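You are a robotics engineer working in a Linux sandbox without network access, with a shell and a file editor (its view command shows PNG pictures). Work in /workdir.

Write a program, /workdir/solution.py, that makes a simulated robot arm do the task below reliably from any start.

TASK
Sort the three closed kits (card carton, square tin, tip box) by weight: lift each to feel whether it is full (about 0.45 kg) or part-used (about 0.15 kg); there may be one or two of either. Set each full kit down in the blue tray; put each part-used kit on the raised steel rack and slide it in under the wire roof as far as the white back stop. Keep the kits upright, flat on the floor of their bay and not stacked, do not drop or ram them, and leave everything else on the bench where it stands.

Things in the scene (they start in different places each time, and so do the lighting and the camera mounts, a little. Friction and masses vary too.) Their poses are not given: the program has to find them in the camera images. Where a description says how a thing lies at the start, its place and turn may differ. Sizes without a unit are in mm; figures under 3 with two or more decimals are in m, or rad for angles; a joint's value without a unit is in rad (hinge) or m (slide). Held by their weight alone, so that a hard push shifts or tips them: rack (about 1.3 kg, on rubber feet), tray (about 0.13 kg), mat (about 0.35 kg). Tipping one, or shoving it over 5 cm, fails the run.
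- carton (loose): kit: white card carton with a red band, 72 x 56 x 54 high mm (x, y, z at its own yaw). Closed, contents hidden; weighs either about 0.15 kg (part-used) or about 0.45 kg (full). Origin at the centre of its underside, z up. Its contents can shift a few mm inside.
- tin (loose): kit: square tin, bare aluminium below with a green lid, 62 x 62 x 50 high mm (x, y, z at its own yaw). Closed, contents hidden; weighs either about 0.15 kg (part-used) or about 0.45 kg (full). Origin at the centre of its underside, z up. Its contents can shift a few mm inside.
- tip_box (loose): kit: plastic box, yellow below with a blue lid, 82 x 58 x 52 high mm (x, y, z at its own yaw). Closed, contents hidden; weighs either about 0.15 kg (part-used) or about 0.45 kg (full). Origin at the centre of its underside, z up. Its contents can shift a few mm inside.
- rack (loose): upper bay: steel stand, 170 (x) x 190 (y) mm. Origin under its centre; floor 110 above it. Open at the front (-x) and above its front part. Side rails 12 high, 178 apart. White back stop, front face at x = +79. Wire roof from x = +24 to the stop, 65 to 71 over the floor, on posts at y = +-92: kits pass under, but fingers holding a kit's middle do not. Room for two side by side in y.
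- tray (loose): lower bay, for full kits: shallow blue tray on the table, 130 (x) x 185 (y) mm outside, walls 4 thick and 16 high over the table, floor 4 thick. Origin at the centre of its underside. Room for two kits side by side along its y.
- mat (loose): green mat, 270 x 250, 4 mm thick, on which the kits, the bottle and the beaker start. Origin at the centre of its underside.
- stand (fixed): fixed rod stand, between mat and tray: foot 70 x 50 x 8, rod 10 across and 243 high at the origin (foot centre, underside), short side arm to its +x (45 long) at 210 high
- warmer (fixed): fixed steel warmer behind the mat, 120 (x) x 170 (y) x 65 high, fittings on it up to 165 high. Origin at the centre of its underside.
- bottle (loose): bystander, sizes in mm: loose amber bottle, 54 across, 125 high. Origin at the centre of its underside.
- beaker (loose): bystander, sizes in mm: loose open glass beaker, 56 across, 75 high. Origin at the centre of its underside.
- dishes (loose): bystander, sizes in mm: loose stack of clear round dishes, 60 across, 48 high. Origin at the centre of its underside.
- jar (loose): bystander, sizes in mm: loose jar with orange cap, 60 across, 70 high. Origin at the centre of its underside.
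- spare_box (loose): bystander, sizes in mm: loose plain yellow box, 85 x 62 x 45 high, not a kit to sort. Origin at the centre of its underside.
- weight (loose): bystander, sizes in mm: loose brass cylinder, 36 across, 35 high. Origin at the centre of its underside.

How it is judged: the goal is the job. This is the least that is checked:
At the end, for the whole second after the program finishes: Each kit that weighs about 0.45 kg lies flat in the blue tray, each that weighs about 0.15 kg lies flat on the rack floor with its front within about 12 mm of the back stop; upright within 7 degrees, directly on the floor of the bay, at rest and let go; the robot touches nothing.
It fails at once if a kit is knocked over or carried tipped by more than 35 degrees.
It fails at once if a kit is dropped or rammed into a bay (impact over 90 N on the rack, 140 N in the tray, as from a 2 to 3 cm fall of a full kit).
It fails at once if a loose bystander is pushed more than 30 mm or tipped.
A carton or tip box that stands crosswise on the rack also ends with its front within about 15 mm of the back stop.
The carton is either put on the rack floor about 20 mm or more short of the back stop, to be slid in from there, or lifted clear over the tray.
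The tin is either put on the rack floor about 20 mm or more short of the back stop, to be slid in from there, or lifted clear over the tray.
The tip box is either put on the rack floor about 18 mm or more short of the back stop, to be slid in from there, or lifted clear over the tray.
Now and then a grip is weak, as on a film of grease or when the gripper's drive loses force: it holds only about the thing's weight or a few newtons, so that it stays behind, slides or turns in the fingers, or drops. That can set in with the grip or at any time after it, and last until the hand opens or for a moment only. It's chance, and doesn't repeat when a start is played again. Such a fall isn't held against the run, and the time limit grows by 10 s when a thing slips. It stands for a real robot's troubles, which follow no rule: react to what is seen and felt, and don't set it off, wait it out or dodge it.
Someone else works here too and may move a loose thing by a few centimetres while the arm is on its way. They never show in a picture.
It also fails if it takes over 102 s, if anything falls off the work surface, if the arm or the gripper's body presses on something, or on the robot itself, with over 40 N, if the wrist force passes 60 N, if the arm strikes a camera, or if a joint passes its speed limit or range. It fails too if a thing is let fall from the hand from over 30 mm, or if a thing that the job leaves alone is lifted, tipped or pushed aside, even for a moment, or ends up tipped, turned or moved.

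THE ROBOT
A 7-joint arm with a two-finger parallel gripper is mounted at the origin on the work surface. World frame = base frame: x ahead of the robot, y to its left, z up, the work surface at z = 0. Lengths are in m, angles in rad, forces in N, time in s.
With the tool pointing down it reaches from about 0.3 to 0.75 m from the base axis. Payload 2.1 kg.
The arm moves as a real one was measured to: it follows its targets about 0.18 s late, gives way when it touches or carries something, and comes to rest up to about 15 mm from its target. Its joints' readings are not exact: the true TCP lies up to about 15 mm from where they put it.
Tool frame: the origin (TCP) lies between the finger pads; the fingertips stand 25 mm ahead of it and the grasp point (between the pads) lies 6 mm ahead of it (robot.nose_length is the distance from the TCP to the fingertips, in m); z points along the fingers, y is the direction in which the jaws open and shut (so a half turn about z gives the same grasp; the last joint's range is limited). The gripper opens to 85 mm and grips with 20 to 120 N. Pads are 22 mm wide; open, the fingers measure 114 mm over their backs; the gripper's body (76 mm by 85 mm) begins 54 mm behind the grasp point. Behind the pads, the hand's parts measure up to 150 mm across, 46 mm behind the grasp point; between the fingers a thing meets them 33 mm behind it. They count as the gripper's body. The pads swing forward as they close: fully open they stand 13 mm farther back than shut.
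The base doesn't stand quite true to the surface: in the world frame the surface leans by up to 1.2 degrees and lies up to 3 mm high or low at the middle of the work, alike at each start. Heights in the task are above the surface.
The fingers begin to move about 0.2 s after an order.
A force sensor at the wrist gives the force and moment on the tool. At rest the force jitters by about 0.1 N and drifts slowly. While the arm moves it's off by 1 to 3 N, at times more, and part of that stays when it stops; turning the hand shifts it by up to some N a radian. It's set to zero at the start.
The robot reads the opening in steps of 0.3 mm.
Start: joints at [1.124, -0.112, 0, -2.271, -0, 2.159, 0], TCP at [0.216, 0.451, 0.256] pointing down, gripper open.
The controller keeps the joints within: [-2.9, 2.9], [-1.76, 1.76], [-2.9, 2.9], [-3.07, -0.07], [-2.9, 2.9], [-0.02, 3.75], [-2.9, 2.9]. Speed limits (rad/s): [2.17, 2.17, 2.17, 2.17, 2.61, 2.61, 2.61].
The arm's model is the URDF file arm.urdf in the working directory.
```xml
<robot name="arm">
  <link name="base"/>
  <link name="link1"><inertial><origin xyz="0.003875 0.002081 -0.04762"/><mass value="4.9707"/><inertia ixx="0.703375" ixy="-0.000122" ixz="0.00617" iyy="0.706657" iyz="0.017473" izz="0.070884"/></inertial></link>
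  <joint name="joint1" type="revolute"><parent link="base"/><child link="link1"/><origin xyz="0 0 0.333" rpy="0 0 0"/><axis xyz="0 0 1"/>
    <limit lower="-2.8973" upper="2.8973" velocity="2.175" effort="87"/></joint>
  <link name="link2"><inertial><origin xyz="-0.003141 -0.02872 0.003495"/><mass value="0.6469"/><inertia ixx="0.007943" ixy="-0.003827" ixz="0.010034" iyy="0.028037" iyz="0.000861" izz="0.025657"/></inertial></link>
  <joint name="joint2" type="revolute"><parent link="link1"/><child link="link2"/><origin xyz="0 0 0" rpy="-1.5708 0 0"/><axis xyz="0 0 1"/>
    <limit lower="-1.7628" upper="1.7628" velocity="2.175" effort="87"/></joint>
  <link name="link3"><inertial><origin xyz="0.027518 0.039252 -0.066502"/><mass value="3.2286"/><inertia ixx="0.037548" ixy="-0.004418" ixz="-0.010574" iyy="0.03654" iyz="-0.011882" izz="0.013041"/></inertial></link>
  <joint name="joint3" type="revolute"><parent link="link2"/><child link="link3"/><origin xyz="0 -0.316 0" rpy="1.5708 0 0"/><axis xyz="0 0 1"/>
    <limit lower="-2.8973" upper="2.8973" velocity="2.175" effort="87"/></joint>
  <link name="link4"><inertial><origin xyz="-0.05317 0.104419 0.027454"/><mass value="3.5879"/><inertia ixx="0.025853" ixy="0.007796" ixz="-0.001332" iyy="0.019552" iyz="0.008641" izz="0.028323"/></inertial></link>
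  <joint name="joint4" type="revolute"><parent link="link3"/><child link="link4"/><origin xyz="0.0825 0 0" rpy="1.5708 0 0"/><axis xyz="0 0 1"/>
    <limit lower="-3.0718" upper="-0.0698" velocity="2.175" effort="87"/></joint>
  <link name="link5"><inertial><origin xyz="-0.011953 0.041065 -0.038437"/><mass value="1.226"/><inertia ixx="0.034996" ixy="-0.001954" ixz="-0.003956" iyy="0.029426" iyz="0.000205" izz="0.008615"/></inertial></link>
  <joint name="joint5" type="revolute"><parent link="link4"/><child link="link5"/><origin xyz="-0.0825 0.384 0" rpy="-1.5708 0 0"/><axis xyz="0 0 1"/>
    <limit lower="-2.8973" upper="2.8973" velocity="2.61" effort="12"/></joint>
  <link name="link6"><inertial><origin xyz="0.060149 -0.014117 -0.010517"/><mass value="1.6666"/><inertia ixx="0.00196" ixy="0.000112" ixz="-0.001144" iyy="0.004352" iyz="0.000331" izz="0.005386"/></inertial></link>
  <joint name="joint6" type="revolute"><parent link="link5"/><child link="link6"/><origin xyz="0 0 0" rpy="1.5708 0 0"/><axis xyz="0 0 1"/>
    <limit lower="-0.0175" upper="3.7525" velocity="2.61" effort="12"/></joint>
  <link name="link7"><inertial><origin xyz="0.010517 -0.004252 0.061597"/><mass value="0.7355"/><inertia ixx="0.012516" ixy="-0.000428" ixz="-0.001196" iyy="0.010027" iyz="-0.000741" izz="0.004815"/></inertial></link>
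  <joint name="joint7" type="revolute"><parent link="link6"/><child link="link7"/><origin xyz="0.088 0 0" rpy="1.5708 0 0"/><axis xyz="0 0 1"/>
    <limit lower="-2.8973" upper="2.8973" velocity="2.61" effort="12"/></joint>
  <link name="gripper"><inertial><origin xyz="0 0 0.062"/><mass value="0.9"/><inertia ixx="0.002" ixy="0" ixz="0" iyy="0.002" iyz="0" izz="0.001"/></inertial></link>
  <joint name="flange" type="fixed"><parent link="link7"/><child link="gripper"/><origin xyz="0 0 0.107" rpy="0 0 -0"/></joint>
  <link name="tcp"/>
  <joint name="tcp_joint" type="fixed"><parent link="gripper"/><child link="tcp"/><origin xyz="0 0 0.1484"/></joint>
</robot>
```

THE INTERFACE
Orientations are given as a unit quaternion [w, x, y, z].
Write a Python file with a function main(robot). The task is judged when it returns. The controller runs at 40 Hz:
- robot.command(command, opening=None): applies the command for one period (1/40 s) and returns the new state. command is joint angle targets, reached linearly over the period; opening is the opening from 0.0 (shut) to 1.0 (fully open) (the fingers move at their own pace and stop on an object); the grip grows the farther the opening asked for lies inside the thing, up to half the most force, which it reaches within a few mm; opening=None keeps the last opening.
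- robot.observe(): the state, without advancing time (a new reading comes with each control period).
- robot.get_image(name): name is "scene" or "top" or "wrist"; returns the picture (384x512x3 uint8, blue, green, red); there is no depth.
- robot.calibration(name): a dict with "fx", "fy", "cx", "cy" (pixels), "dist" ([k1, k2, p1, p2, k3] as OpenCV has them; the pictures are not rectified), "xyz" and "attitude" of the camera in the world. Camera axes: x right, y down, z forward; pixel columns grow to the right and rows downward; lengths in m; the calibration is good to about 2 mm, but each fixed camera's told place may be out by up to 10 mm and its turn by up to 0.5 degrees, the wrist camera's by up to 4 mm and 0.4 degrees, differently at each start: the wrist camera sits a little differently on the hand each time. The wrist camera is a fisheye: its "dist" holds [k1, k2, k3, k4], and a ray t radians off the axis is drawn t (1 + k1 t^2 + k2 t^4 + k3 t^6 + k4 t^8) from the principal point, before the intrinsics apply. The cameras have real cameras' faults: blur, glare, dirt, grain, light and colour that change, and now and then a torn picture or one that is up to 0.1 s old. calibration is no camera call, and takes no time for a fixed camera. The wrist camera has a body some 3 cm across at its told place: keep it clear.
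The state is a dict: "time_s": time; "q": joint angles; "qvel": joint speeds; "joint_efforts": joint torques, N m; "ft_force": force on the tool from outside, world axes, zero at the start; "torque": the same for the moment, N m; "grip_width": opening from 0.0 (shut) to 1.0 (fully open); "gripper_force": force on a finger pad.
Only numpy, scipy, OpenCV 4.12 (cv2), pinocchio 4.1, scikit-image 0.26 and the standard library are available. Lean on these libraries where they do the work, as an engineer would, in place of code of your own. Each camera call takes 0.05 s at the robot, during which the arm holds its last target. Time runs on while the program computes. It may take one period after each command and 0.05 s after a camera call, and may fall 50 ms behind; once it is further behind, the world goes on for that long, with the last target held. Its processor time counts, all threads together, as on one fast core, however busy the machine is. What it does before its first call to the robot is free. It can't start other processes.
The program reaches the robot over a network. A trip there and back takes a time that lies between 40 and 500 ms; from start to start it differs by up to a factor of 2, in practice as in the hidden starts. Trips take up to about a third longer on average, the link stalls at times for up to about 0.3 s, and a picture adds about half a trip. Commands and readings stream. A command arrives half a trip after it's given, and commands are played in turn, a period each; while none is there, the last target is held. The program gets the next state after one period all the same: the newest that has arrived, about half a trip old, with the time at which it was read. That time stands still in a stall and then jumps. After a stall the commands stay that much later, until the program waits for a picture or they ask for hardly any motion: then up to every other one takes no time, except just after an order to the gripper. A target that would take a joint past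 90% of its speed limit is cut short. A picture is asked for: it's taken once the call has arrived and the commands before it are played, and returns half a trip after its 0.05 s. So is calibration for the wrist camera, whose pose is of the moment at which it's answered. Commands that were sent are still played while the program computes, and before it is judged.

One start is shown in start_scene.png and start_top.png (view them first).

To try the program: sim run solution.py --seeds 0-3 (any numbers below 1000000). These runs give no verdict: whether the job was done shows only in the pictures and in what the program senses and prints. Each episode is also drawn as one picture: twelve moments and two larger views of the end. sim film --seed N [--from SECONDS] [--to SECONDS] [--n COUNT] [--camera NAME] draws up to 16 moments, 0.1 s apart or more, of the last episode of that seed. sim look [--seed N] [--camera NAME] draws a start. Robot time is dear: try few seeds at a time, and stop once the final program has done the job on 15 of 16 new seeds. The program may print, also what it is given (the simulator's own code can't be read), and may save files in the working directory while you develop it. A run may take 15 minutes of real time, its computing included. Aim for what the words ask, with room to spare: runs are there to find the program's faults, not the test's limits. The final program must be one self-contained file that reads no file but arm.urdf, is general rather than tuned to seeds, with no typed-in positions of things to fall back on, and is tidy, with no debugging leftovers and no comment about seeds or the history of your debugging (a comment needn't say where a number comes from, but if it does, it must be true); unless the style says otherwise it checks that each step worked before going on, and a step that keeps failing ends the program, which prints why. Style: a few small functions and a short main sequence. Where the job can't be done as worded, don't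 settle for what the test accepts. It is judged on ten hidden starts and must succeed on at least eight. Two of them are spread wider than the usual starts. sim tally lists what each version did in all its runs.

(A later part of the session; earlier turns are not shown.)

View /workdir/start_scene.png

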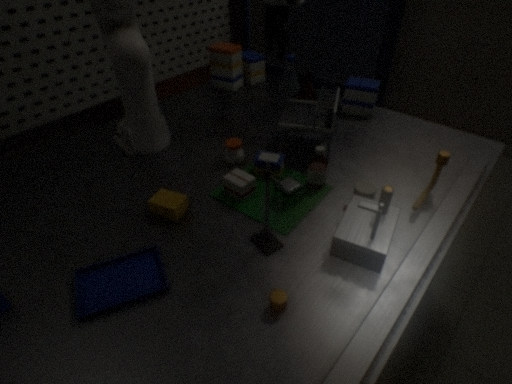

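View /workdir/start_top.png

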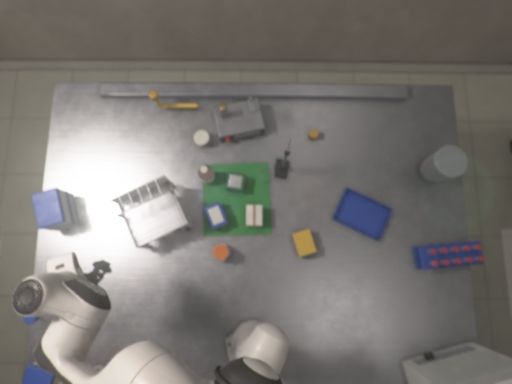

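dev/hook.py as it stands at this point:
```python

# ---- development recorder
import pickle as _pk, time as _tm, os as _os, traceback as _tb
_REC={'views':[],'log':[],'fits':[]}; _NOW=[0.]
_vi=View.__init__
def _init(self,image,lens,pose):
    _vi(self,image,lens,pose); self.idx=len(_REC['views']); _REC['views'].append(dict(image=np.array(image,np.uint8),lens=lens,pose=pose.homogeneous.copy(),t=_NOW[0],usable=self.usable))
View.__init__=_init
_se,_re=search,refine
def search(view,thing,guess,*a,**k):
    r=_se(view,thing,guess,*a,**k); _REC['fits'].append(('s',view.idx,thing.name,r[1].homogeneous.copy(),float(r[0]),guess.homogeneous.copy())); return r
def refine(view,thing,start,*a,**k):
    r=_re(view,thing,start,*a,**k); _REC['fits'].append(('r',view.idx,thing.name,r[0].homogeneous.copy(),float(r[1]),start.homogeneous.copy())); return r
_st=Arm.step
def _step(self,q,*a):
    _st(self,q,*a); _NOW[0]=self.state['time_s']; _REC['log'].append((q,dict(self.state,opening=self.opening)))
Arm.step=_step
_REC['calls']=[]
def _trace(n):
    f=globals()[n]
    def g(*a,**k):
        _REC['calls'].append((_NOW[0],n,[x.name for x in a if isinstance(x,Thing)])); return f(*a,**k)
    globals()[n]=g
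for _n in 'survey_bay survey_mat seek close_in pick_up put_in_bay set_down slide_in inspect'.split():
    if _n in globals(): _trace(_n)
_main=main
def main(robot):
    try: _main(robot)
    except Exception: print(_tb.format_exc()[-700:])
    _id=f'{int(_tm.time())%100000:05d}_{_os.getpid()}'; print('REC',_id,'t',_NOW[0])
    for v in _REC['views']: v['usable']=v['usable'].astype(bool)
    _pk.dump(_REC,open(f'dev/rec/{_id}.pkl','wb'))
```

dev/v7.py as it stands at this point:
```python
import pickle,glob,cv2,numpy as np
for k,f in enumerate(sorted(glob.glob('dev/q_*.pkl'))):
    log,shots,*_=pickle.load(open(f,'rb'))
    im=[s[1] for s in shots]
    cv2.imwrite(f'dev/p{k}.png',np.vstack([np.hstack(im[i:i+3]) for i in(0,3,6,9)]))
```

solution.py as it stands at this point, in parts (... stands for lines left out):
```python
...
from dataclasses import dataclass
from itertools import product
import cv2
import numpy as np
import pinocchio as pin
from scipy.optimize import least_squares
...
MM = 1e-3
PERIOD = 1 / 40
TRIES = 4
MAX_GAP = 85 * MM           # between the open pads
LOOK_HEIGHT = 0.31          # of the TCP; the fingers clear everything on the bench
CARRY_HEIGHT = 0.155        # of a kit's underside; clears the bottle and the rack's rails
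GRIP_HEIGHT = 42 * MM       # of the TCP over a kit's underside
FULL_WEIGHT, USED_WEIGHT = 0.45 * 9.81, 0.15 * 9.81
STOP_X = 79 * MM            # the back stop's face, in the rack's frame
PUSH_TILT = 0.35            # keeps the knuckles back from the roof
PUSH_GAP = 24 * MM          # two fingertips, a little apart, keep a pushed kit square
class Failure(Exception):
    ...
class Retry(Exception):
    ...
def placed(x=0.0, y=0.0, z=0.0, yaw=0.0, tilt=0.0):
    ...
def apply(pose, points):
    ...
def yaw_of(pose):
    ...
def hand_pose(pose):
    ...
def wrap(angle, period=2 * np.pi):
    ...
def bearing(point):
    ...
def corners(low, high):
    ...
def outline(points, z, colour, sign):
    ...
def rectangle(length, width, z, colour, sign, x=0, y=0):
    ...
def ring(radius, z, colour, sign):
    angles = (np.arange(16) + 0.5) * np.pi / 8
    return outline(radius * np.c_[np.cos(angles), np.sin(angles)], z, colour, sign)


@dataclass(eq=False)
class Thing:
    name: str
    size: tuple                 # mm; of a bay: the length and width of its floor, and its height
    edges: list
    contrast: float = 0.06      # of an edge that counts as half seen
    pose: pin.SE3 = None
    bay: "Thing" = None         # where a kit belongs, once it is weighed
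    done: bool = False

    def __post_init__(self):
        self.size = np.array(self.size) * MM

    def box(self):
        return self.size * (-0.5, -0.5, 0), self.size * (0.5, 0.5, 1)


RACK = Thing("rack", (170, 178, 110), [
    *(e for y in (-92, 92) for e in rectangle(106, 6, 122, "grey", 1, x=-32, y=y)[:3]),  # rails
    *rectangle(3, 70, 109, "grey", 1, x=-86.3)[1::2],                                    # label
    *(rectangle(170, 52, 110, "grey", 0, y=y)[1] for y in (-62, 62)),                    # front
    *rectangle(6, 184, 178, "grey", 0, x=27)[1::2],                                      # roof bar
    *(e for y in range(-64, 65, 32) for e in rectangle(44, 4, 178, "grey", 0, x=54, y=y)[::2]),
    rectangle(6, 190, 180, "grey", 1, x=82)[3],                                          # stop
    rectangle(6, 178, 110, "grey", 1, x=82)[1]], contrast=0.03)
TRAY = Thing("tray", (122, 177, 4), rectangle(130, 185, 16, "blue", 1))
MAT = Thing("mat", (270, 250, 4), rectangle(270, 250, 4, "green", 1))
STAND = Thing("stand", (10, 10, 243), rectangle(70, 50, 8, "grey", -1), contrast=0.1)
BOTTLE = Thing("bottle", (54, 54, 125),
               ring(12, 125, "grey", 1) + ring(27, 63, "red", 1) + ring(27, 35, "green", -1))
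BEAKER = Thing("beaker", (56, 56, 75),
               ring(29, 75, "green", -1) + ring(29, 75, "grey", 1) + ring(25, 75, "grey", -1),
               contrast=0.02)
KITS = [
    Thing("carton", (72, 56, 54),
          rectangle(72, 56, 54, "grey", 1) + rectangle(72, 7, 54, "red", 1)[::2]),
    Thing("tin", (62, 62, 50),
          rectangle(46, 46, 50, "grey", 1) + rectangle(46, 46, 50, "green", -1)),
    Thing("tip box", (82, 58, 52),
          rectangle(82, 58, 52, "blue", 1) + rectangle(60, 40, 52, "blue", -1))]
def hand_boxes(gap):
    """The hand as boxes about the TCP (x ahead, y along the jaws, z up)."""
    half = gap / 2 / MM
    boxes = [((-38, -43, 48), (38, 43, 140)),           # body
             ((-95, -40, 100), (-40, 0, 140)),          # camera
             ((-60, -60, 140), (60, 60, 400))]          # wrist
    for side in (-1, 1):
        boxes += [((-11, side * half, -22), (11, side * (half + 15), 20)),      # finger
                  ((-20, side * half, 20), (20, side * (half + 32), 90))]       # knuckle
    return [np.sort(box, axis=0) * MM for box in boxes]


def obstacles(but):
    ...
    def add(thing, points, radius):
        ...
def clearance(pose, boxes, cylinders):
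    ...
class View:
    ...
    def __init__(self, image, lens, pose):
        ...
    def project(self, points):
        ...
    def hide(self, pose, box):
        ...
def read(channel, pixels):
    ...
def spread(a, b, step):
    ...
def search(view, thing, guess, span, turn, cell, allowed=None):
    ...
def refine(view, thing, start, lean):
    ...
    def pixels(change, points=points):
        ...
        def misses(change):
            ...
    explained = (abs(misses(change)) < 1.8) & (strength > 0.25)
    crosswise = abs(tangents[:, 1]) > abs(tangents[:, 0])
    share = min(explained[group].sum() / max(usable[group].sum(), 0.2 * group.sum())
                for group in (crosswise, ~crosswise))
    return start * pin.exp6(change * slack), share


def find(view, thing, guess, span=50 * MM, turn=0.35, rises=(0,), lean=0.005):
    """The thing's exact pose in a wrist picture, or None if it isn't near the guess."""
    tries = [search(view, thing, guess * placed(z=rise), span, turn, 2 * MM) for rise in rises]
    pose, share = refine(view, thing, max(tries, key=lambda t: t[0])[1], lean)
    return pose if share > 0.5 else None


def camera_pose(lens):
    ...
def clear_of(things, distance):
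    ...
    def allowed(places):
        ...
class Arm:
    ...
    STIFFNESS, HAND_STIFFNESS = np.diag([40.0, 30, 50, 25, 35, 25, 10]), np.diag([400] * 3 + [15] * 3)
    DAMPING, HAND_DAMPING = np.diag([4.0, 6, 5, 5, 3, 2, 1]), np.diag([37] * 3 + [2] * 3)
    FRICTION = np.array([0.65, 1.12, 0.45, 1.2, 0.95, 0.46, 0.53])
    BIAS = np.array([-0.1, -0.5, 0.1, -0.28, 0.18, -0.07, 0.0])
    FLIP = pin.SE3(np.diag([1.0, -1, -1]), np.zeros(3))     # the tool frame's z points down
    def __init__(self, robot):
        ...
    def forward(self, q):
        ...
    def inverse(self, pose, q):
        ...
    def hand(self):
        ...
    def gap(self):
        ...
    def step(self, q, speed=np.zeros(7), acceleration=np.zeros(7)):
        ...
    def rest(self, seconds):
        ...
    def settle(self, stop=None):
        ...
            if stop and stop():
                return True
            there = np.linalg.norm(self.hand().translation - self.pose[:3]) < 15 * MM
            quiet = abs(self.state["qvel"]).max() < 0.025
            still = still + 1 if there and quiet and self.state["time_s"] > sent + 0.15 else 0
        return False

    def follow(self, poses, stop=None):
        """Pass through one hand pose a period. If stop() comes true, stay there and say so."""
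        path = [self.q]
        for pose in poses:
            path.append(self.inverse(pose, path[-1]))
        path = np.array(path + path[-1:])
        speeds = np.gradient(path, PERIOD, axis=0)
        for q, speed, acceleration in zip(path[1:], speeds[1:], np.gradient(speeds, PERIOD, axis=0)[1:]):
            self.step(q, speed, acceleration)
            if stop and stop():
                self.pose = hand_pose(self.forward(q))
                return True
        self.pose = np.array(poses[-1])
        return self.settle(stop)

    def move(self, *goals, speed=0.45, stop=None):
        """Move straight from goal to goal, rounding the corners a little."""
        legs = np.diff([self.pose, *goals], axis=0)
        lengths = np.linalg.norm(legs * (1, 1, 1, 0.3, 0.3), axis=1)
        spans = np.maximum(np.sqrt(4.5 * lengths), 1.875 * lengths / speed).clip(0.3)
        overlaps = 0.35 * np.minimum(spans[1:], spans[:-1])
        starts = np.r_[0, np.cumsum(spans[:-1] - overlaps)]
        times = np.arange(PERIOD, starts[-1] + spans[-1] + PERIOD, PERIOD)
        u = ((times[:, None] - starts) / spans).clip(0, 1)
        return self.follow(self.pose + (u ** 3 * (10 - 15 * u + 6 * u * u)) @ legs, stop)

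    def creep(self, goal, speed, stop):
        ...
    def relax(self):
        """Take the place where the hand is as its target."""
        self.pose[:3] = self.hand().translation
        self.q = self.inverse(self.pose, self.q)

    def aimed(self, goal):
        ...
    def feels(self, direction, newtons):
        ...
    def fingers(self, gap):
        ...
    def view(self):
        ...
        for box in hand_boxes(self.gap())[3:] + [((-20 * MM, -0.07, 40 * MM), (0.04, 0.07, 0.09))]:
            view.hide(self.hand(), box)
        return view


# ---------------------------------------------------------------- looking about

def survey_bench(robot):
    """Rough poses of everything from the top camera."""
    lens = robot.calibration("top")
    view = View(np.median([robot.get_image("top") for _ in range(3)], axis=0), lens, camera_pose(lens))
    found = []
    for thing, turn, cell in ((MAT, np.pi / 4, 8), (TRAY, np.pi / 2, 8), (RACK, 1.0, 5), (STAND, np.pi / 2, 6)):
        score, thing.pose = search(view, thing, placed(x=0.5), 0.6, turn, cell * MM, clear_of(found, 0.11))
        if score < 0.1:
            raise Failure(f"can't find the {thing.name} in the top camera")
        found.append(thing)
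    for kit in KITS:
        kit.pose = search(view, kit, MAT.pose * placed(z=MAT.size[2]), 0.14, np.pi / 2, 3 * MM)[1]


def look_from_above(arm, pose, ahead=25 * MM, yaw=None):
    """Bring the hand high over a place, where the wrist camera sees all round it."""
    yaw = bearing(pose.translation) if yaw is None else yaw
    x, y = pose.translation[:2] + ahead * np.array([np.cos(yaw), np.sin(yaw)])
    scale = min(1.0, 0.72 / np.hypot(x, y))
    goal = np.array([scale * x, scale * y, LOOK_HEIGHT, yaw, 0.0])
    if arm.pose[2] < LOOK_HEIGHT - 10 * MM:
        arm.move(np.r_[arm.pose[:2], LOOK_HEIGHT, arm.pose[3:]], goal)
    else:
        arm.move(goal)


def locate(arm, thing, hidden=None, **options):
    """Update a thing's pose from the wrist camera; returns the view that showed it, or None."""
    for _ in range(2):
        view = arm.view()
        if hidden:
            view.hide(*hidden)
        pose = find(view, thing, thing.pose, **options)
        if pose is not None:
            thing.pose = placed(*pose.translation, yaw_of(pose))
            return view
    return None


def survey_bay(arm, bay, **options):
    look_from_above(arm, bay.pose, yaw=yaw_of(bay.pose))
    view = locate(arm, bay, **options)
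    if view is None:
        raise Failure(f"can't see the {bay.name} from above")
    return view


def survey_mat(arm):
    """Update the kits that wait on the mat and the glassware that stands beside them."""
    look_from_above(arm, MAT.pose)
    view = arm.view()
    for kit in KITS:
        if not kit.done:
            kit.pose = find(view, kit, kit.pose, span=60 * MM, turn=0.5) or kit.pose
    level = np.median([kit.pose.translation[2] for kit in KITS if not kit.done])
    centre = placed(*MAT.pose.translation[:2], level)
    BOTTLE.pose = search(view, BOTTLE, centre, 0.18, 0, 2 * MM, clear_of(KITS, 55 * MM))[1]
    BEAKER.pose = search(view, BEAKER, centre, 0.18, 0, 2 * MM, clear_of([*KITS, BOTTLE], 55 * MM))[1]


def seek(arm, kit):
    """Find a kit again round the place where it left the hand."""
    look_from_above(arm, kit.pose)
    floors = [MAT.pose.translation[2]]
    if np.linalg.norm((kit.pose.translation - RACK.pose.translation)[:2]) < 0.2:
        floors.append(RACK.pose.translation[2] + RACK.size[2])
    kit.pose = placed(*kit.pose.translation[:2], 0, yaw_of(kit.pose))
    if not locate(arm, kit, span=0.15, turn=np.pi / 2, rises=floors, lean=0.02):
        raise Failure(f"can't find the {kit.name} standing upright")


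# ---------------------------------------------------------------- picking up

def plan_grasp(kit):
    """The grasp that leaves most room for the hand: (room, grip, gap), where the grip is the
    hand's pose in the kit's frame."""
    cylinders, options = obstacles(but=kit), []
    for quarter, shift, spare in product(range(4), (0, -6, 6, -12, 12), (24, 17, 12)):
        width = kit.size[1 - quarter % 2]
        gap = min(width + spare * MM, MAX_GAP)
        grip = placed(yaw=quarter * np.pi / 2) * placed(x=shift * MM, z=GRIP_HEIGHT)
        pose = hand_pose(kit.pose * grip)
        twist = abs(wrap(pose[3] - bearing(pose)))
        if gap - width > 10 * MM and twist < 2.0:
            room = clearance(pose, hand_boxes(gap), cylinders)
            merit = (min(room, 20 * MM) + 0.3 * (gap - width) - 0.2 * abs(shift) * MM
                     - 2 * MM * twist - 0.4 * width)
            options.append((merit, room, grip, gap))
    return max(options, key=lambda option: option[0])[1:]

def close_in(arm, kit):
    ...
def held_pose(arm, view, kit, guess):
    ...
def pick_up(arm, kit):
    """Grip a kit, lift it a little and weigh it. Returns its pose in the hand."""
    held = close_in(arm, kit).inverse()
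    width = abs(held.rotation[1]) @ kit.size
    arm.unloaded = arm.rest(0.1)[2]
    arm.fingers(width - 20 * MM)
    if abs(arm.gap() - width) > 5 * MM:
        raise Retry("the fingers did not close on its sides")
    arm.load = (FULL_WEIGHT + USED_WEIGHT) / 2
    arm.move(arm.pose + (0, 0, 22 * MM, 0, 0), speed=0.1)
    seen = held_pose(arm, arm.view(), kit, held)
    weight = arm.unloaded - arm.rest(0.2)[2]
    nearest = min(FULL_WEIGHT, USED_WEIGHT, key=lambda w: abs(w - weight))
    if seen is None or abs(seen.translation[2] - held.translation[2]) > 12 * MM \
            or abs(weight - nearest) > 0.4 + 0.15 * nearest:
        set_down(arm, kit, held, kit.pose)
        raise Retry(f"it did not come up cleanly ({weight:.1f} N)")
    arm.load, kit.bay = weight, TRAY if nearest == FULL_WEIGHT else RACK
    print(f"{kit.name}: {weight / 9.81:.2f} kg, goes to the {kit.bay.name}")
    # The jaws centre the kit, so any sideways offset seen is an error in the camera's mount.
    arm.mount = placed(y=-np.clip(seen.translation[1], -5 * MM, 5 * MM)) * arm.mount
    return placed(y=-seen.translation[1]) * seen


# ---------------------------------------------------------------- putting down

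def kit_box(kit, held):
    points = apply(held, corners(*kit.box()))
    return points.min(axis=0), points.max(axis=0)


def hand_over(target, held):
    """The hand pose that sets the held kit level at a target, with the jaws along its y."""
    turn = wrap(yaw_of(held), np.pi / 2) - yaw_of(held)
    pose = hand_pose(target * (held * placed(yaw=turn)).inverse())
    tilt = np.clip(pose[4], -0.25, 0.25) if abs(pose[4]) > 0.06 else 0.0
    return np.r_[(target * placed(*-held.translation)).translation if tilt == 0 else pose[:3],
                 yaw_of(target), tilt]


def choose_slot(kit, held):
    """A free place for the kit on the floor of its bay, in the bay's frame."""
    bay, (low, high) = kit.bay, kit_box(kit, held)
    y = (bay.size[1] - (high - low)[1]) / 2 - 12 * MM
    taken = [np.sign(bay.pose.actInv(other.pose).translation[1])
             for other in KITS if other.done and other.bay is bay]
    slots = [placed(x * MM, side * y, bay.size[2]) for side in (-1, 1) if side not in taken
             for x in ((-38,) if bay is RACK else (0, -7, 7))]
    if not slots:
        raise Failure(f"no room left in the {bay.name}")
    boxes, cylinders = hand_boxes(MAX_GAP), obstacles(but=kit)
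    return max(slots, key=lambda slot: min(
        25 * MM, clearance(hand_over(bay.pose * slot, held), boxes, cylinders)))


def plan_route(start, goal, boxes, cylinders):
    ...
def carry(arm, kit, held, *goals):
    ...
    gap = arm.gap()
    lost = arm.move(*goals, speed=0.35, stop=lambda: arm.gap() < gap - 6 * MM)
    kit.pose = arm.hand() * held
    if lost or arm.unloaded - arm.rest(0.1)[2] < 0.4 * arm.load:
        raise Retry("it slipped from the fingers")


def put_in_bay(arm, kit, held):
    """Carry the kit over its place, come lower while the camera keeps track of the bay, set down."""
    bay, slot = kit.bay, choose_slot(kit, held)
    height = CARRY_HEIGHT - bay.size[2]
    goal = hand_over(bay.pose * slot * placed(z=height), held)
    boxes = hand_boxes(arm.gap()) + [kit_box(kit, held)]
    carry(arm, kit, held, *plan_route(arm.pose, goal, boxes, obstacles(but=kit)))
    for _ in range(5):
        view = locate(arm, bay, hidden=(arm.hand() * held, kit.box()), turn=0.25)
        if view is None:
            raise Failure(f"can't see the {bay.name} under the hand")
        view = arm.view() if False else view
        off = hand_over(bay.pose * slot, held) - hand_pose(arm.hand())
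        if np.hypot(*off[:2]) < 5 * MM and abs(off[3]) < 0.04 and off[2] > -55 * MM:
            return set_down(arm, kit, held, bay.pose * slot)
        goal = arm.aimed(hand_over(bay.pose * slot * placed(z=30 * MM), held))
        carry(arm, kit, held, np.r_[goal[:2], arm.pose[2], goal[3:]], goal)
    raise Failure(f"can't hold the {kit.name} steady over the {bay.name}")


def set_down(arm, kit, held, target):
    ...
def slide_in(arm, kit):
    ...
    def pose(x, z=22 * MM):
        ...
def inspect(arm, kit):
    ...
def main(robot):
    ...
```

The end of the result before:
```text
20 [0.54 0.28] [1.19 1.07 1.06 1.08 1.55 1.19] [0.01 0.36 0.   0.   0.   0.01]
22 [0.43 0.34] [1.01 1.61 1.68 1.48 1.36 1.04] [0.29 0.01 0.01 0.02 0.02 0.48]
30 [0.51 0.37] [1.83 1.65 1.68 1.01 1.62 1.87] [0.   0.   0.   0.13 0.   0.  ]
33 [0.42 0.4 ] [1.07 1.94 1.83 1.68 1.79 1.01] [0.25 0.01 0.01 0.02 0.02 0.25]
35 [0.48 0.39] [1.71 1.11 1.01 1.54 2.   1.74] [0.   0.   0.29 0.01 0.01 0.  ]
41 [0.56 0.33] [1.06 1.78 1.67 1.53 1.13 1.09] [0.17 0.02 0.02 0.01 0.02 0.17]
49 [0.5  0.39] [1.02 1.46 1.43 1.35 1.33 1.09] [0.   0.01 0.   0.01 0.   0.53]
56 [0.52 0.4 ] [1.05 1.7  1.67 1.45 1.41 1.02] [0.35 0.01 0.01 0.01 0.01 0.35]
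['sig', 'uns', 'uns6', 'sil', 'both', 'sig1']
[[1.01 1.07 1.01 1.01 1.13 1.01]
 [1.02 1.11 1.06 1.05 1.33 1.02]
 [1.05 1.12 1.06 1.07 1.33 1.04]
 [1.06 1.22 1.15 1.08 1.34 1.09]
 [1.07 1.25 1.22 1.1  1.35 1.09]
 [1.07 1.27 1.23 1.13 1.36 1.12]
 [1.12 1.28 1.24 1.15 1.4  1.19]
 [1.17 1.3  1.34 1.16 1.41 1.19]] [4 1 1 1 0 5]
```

```bash
cd /workdir; python - <<'E'
s=open('solution.py').read()
s=s.replace('''    rectangle(6, 178, 110, "grey", 1, x=82)[1]], contrast=0.03)
''','''    rectangle(6, 178, 110, "grey", 1, x=82)[1],
    # In glare the steel outshines the white parts, so the outline also counts either way round.
    *(e for y in (-92, 92) for e in rectangle(170, 6, 122, "grey", 0, y=y)[::2]),
    rectangle(170, 178, 110, "grey", 0)[1],
    rectangle(6, 190, 180, "grey", 0, x=82)[3],
    rectangle(6, 178, 110, "grey", 0, x=82)[1]], contrast=0.04)
''')
s=s.replace("((-60, -60, 140), (60, 60, 400))]","((-50, -50, 140), (50, 50, 400))]")
a=s.index('def survey_bench'); b=s.index('def look_from_above')
s=s[:a]+'''def survey_bench(robot):
    """Rough poses of everything from the top camera."""
    lens = robot.calibration("top")
    image = np.median([robot.get_image("top") for _ in range(3)], axis=0)
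    view, ahead = View(image, lens, camera_pose(lens)), placed(x=0.5)

    def spot(thing, guess, span, turn, cell, allowed):
        score, thing.pose = search(view, thing, guess, span, turn, cell * MM, allowed)
        if score < 0.08:
            raise Failure(f"can't find the {thing.name} in the top camera")

    spot(MAT, ahead, 0.6, np.pi / 2, 7, clear_of([], 0))
    spot(TRAY, ahead, 0.6, np.pi / 2, 7, clear_of([MAT], 0.15))
    between = (MAT.pose.translation + TRAY.pose.translation) / 2
    spot(STAND, placed(*between), 0.25, np.pi / 2, 4, clear_of([MAT, TRAY], 0.1))
    for kit in KITS:
        spot(kit, MAT.pose * placed(z=MAT.size[2]), 0.14, np.pi / 2, 3, clear_of([], 0))
    view.hide(MAT.pose, MAT.box())
    spot(RACK, ahead, 0.6, 1.0, 5, clear_of([MAT, TRAY], 0.2))
    outward = bearing(TRAY.pose.translation)
    TRAY.pose = placed(*TRAY.pose.translation, outward + wrap(yaw_of(TRAY.pose) - outward, np.pi))


'''+s[b:]
a=s.index('def locate'); b=s.index('# ---------------------------------------------------------------- picking up')
s=s[:a]+'''def locate(arm, thing, hidden=None, **options):
    """Update a thing's pose from the wrist camera; returns the view that showed it, or None."""
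    for _ in range(2):
        view = arm.view()
        if hidden:
            view.hide(*hidden)
        pose = find(view, thing, thing.pose, **options)
        if pose is not None:
            thing.pose = placed(*pose.translation, yaw_of(pose))
            return view
    return None


def survey_bay(arm, bay, **options):
    """Look at a bay from above, from a second place if need be."""
    for ahead in (25 * MM, -20 * MM):
        look_from_above(arm, bay.pose, ahead, yaw_of(bay.pose))
        view = locate(arm, bay, **options)
        if view:
            return view
    raise Failure(f"can't see the {bay.name} from above")


def survey_mat(arm):
    """Update the mat, the kits that wait on it and the glassware that stands beside them."""
    look_from_above(arm, MAT.pose)
    view = locate(arm, MAT, span=60 * MM, turn=0.2, cell=4 * MM) or arm.view()
    waiting = [kit for kit in KITS if not kit.done]
    for kit in waiting:
        kit.pose = find(view, kit, kit.pose, span=70 * MM, turn=0.5) or kit.pose
    centre = placed(*MAT.pose.translation[:2], np.median([k.pose.translation[2] for k in waiting]))
    for thing, others in ((BOTTLE, waiting), (BEAKER, [*waiting, BOTTLE])):
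        thing.pose = search(view, thing, centre, 0.16, 0, 2 * MM, clear_of(others, 60 * MM))[1]


def look_again(arm, kit):
    """Find a kit round the place where the hand last had it."""
    def near(thing):
        return np.linalg.norm((kit.pose.translation - thing.pose.translation)[:2]) < 0.17

    arm.load, arm.opening = 0.0, max(arm.opening, min(1.0, arm.state["grip_width"] + 0.15))
    bay = next(filter(near, (RACK, TRAY)), None)
    floors = [thing.pose.translation[2] + thing.size[2] for thing in (bay, MAT) if thing]
    for ahead, span in ((25 * MM, 0.05), (25 * MM, 0.16), (-60 * MM, 0.2), (0.1, 0.2)):
        if bay and span == 0.05:
            view = survey_bay(arm, bay)
        else:
            look_from_above(arm, kit.pose, ahead)
            view = arm.view()
        for floor in floors:
            guess = placed(*kit.pose.translation[:2], floor, yaw_of(kit.pose))
            pose = find(view, kit, guess, span, turn=min(np.pi / 2, 10 * span))
            if pose is not None:
                kit.pose = pose
                return
    raise Failure(f"can't find the {kit.name} standing upright")


'''+s[b:]
s=s.replace('''turn=0.35, rises=(0,), lean=0.005):''','''turn=0.35, cell=2 * MM, rises=(0,), lean=0.005):''').replace("span, turn, 2 * MM) for rise","span, turn, cell) for rise")
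s=s.replace('''        set_down(arm, kit, held, kit.pose)
        raise Retry''','''        lower(arm, grasp)
        let_go(arm)
        raise Retry''').replace('''    arm.load = (FULL_WEIGHT + USED_WEIGHT) / 2
    arm.move(arm.pose + (0, 0, 22''','''    grasp, arm.load = arm.pose, (FULL_WEIGHT + USED_WEIGHT) / 2
    arm.move(grasp + (0, 0, 22''')
a=s.index('def hand_over'); b=s.index('def choose_slot')
s=s[:a]+'''def hand_over(target, held):
    """The hand pose that puts the held kit at a target, level, with the jaws along its y."""
    lean = np.arctan2(held.rotation[0, 2], held.rotation[2, 2])
    tilt = np.clip(lean, -0.25, 0.25) if abs(lean) > 0.06 else 0.0
    return hand_pose(target * placed(tilt=tilt) * placed(*-held.translation))


'''+s[b:]
a=s.index('def put_in_bay')
s=s[:a]+'''def lower(arm, goal):
    """Lower the held kit until something takes its weight; returns how far over the goal that was."""
    def pressing():
        return arm.state["ft_force"][2] > arm.unloaded + 1.5

    arm.move(goal + (0, 0, 7 * MM, 0, 0), speed=0.09, stop=pressing, settle=False)
    for _ in range(3):
        arm.creep(goal - (0, 0, 16 * MM, 0, 0), 0.025, pressing)
        if arm.rest(0.2)[2] > arm.unloaded - 0.35 * arm.load:
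            return arm.hand().translation[2] - goal[2]
    raise Failure("felt no floor under the kit")


def let_go(arm):
    arm.load = 0.0
    arm.relax()
    arm.fingers(arm.gap() + 14 * MM)


def put_in_bay(arm, kit, held):
    """Carry the kit over its place, come lower while the camera keeps track of the bay and of
    how the kit sits in the hand, and set it down."""
    bay, slot = kit.bay, choose_slot(kit, held)
    goal = hand_over(bay.pose * slot * placed(z=CARRY_HEIGHT - bay.size[2]), held)
    boxes = hand_boxes(arm.gap()) + [kit_box(kit, held)]
    carry(arm, kit, held, *plan_route(arm.pose, goal, boxes, obstacles(but=kit)))
    for _ in range(6):
        view = arm.view()
        held = held_pose(arm, view, kit, held) or held
        view.hide(arm.hand() * held, kit.box())
        seen = find(view, bay, bay.pose, turn=0.25)
        if seen is None:
            carry(arm, kit, held, arm.pose + (0, 0, 25 * MM, 0, 0))
            continue
        bay.pose = placed(*seen.translation, yaw_of(seen))
        goal = arm.aimed(hand_over(bay.pose * slot, held))
        off = goal - arm.pose
        if np.hypot(*off[:2]) < 9 * MM and abs(off[3:]).max() < 0.07 and off[2] > -60 * MM:
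            if lower(arm, goal) < 9 * MM:
                kit.pose = arm.hand() * held
                return let_go(arm)
        hover = goal + (0, 0, 35 * MM, 0, 0)
        carry(arm, kit, held, np.r_[hover[:2], max(hover[2], arm.pose[2] - 30 * MM), hover[3:]], hover)
    raise Failure(f"can't bring the {kit.name} down in the {bay.name}")


def footprint(kit):
    """The lowest and the highest corner of a kit's box in its bay's frame."""
    return kit_box(kit, kit.bay.pose.actInv(kit.pose))


def in_bay(kit):
    """Whether a kit stands on the floor of its bay, in one half of it, and square to it."""
    if kit.bay is None:
        return False
    (low, high), (length, width, floor) = footprint(kit), kit.bay.size
    overhang = 15 * MM if kit.bay is RACK else 2 * MM
    return (max(-low[0], high[0]) < length / 2 + overhang and abs(low[2] - floor) < 15 * MM
            and max(-low[1], high[1]) < width / 2 + 2 * MM and max(low[1], -high[1]) > 3 * MM
            and abs(wrap(yaw_of(kit.pose) - yaw_of(kit.bay.pose), np.pi / 2)) < 0.25)


def slide_in(arm, kit):
    """Get the fingertips behind a kit on the rack's floor and push it up to the back stop."""
    low, high = footprint(kit)
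    turn = yaw_of(kit.pose) - yaw_of(RACK.pose)
    length = kit.size[round(turn / (np.pi / 2)) % 2]
    nose = placed(tilt=PUSH_TILT).act(np.array([11, 0, -24.5]) * MM)    # the pads' leading corner

    def nose_at(x, z=22 * MM):
        return hand_pose(RACK.pose * placed(x - nose[0], (low[1] + high[1]) / 2,
                                            RACK.size[2] + z - nose[2], 0, PUSH_TILT))

    behind = nose_at(low[0] - 14 * MM)
    arm.move(np.r_[behind[:2], arm.pose[2] + 8 * MM, behind[3:]], speed=0.25, settle=False)
    arm.opening = PUSH_GAP / MAX_GAP
    arm.move(behind, speed=0.25)
    arm.fingers(PUSH_GAP)
    resists = arm.feels(-RACK.pose.rotation[:, 0], 3.0)
    near, home = (arm.aimed(nose_at(STOP_X - length + x * MM)) for x in (-9, 4))
    arm.move(near, speed=0.1, stop=resists, settle=False)
    arm.creep(home, 0.015, resists)
    kit.pose = RACK.pose * placed(STOP_X - length / 2, (low[1] + high[1]) / 2, RACK.size[2], turn)
    arm.move(nose_at(-20 * MM, 35 * MM), settle=False)


# ---------------------------------------------------------------- the job

def sort(arm, kit):
    """Put one kit where its weight says, and see that it is there."""
    for _ in range(TRIES):
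        try:
            if not in_bay(kit):
                put_in_bay(arm, kit, pick_up(arm, kit))
            if kit.bay is RACK and in_bay(kit):
                slide_in(arm, kit)
        except Retry as why:
            print(f"{kit.name}: {why}")
        look_again(arm, kit)
        if in_bay(kit) and (kit.bay is TRAY or footprint(kit)[1][0] > STOP_X - 6 * MM):
            kit.done = True
            return
    raise Failure(f"the {kit.name} is not in its place after {TRIES} tries")


def main(robot):
    arm = Arm(robot)
    try:
        survey_bench(robot)
        survey_bay(arm, RACK, span=60 * MM, turn=0.2, rises=(-12 * MM, 0, 12 * MM))
        for _ in KITS:
            survey_mat(arm)
            sort(arm, max((kit for kit in KITS if not kit.done), key=lambda k: plan_grasp(k)[0]))
        print("all three kits are sorted")
    except Failure as why:
        print(f"stopped: {why}")
'''
s=s.replace('''    def follow(self, poses, stop=None):''','''    def follow(self, poses, stop=None, settle=True):''').replace("        return self.settle(stop)","        return settle and self.settle(stop)")
s=s.replace("speed=0.45, stop=None):","speed=0.45, stop=None, settle=True):").replace("@ legs, stop)","@ legs, stop, settle)")
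s=s.replace("        self.pose[:3] = self.hand().translation\n","        self.pose = np.r_[self.hand().translation, self.pose[3:]]\n")
open('solution.py','w').write(s)
h=open('dev/hook.py').read()
h=h.replace("'survey_bay survey_mat seek close_in pick_up put_in_bay set_down slide_in inspect'","'survey_bay survey_mat look_again close_in put_in_bay lower let_go slide_in'")
h=h.replace("_main=main","""_la=look_again
def look_again(arm,kit):
    _la(arm,kit)
    if kit.bay: print(f'  {_NOW[0]:.1f}',kit.name,'footprint',np.round(np.array(footprint(kit))*1e3).astype(int).tolist())
_lo=lower
def lower(arm,goal):
    r=_lo(arm,goal); print(f'  {_NOW[0]:.1f} touch {r*1e3:.1f} F',round(arm.state['ft_force'][2]-arm.unloaded,1)); return r
_ci=close_in
def close_in(arm,kit):
    room,grip,gap=plan_grasp(kit); print(f'  {_NOW[0]:.1f} grasp {kit.name} room {room*1e3:.0f} gap {gap*1e3:.0f}',np.round(grip.translation[:2]*1e3)); return _ci(arm,kit)
_hp=held_pose
def held_pose(*a):
    r=_hp(*a); print(f'  {_NOW[0]:.1f} held',None if r is None else (np.round(r.translation*1e3,1).tolist(),np.round(np.degrees(pin.rpy.matrixToRpy(r.rotation)),1).tolist())); return r
_main=main""")
open('dev/hook.py','w').write(h)
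E
cat > dev/lib.py <<'E'
import pickle,glob,time,sys,os
sys.path.insert(0,'.')
import solution as S
from solution import *
np.set_printoptions(linewidth=200,suppress=True,precision=3)
TH={t.name:t for t in [RACK,TRAY,MAT,STAND,BOTTLE,BEAKER]+KITS}
def draw(im,v,t,p,col=(0,0,255),k=1):
    for a,b,ch,s in t.edges:
        cv2.polylines(im,[np.round(((v.project(apply(p,np.linspace(a,b,6)))+.5)*k-.5)*16).astype(np.int32)],False,col,1,cv2.LINE_AA,4)
def sheet(ims,n,f):
    ims=ims+[ims[0]*0]*(-len(ims)%n); cv2.imwrite(f,np.vstack([np.hstack(ims[i:i+n]) for i in range(0,len(ims),n)]))
def load(i): return pickle.load(open(glob.glob(f'dev/rec/*{i}*.pkl')[0],'rb'))
def mkview(d):
    v=View(d['image'],d['lens'],pin.SE3(d['pose'])); v.usable=d['usable'].astype(np.float32); return v
E
cat > dev/t7.py <<'E'
from lib import *
out=[]
for f in sorted(glob.glob('dev/q_*.pkl')):
    log,shots,rack,mat=pickle.load(open(f,'rb'))
    class R:
        def observe(s): return sh[3]
        def calibration(s,n): return sh[2]
        def get_image(s,n): return sh[1]
    for i in (2,5,6,9,10,11):
        sh=shots[i]; arm=Arm(R()); t=time.process_time(); v=arm.view(); im=sh[1].copy()
        if i<11:
            s,p=max((search(v,RACK,placed(*rack)*placed(z=z),.07,.2,.002) for z in(-.012,0,.012)),key=lambda x:x[0]); p,q=refine(v,RACK,p,.005); print(i,round(s,2),round(q,2),hand_pose(p),round(time.process_time()-t,2)); draw(im,v,RACK,p)
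        else:
            s,p=search(v,MAT,placed(*mat),.06,.2,.004); p,q=refine(v,MAT,p,.005); print('mat',s,q,hand_pose(p)); draw(im,v,MAT,p)
            for k in KITS: k.pose=find(v,k,p*placed(z=.004),.14,1.57); draw(im,v,k,k.pose); print(k.name,hand_pose(k.pose))
            for th,o in((BOTTLE,KITS),(BEAKER,KITS+[BOTTLE])):
                s,th.pose=search(v,th,p*placed(z=.004),.16,0,.002,clear_of(o,.06)); draw(im,v,th,th.pose); print(th.name,s,search(v,th,p*placed(z=.004),.16,0,.002,clear_of(o+[th],.04))[0])
        im[v.usable==0,0]+=40; out.append(im)
sheet(out,3,'dev/a.png')
E
OMP_NUM_THREADS=1 python dev/t7.py
```

View /workdir/dev/a.png

```text
2 0.45 0.67 [0.582 0.212 0.005 0.334 0.011] 0.89
5 0.35 0.67 [0.569 0.236 0.006 0.336 0.005] 0.91
6 0.31 0.73 [ 0.569  0.23  -0.009  0.337  0.016] 0.84
9 0.23 0.73 [ 0.564  0.24  -0.013  0.339 -0.016] 0.86
10 0.41 0.56 [0.568 0.234 0.005 0.339 0.001] 0.87
mat 0.5989467581390047 0.8111111111111111 [ 0.51  -0.139  0.004  0.16   0.   ]
carton [ 0.466 -0.214  0.02  -0.026  0.005]
tin [ 0.561 -0.126  0.014 -1.137  0.022]
tip box [ 0.422 -0.075  0.018 -0.251  0.012]
bottle 0.1626480461871443 0.15207595779062064
beaker 0.2565235200229674 0.17995380132072047
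2 0.45 0.77 [0.542 0.397 0.006 0.343 0.018] 0.83
5 0.31 0.97 [0.539 0.4   0.007 0.348 0.012] 0.88
6 0.29 0.81 [ 0.545  0.388 -0.008  0.347  0.009] 0.74
9 0.26 0.55 [ 0.538  0.42  -0.011  0.359  0.001] 0.71
10 0.37 0.86 [ 0.539  0.396  0.006  0.348 -0.001] 0.69
mat 0.5695170814660735 0.8833333333333333 [0.563 0.102 0.002 0.672 0.003]
carton [ 0.598  0.143  0.021  1.154 -0.003]
tin [ 0.561  0.018  0.012  2.019 -0.011]
tip box [0.476 0.116 0.015 0.29  0.008]
bottle 0.2516536965220304 0.13378046985248115
beaker 0.25874927377150186 0.16167198288199566
2 0.48 0.7 [0.405 0.377 0.004 0.384 0.02 ] 0.78
5 0.28 0.83 [0.402 0.379 0.005 0.383 0.008] 0.98
6 0.27 0.92 [ 0.424  0.358 -0.011  0.377  0.003] 0.72
9 0.25 0.78 [ 0.426  0.373 -0.012  0.386  0.002] 0.72
10 0.29 0.69 [ 0.408  0.365 -0.002  0.386 -0.075] 0.73
mat 0.580877089521392 0.8166666666666667 [ 0.51   0.045  0.001 -0.204  0.004]
carton [ 0.437 -0.018  0.018 -0.294  0.004]
tin [ 0.464  0.118  0.011 -1.597  0.003]
tip box [ 0.562  0.037  0.017 -0.399  0.004]
bottle 0.2356449044754103 0.14816008051925803
beaker 0.29792539876594176 0.20122066706071357
```

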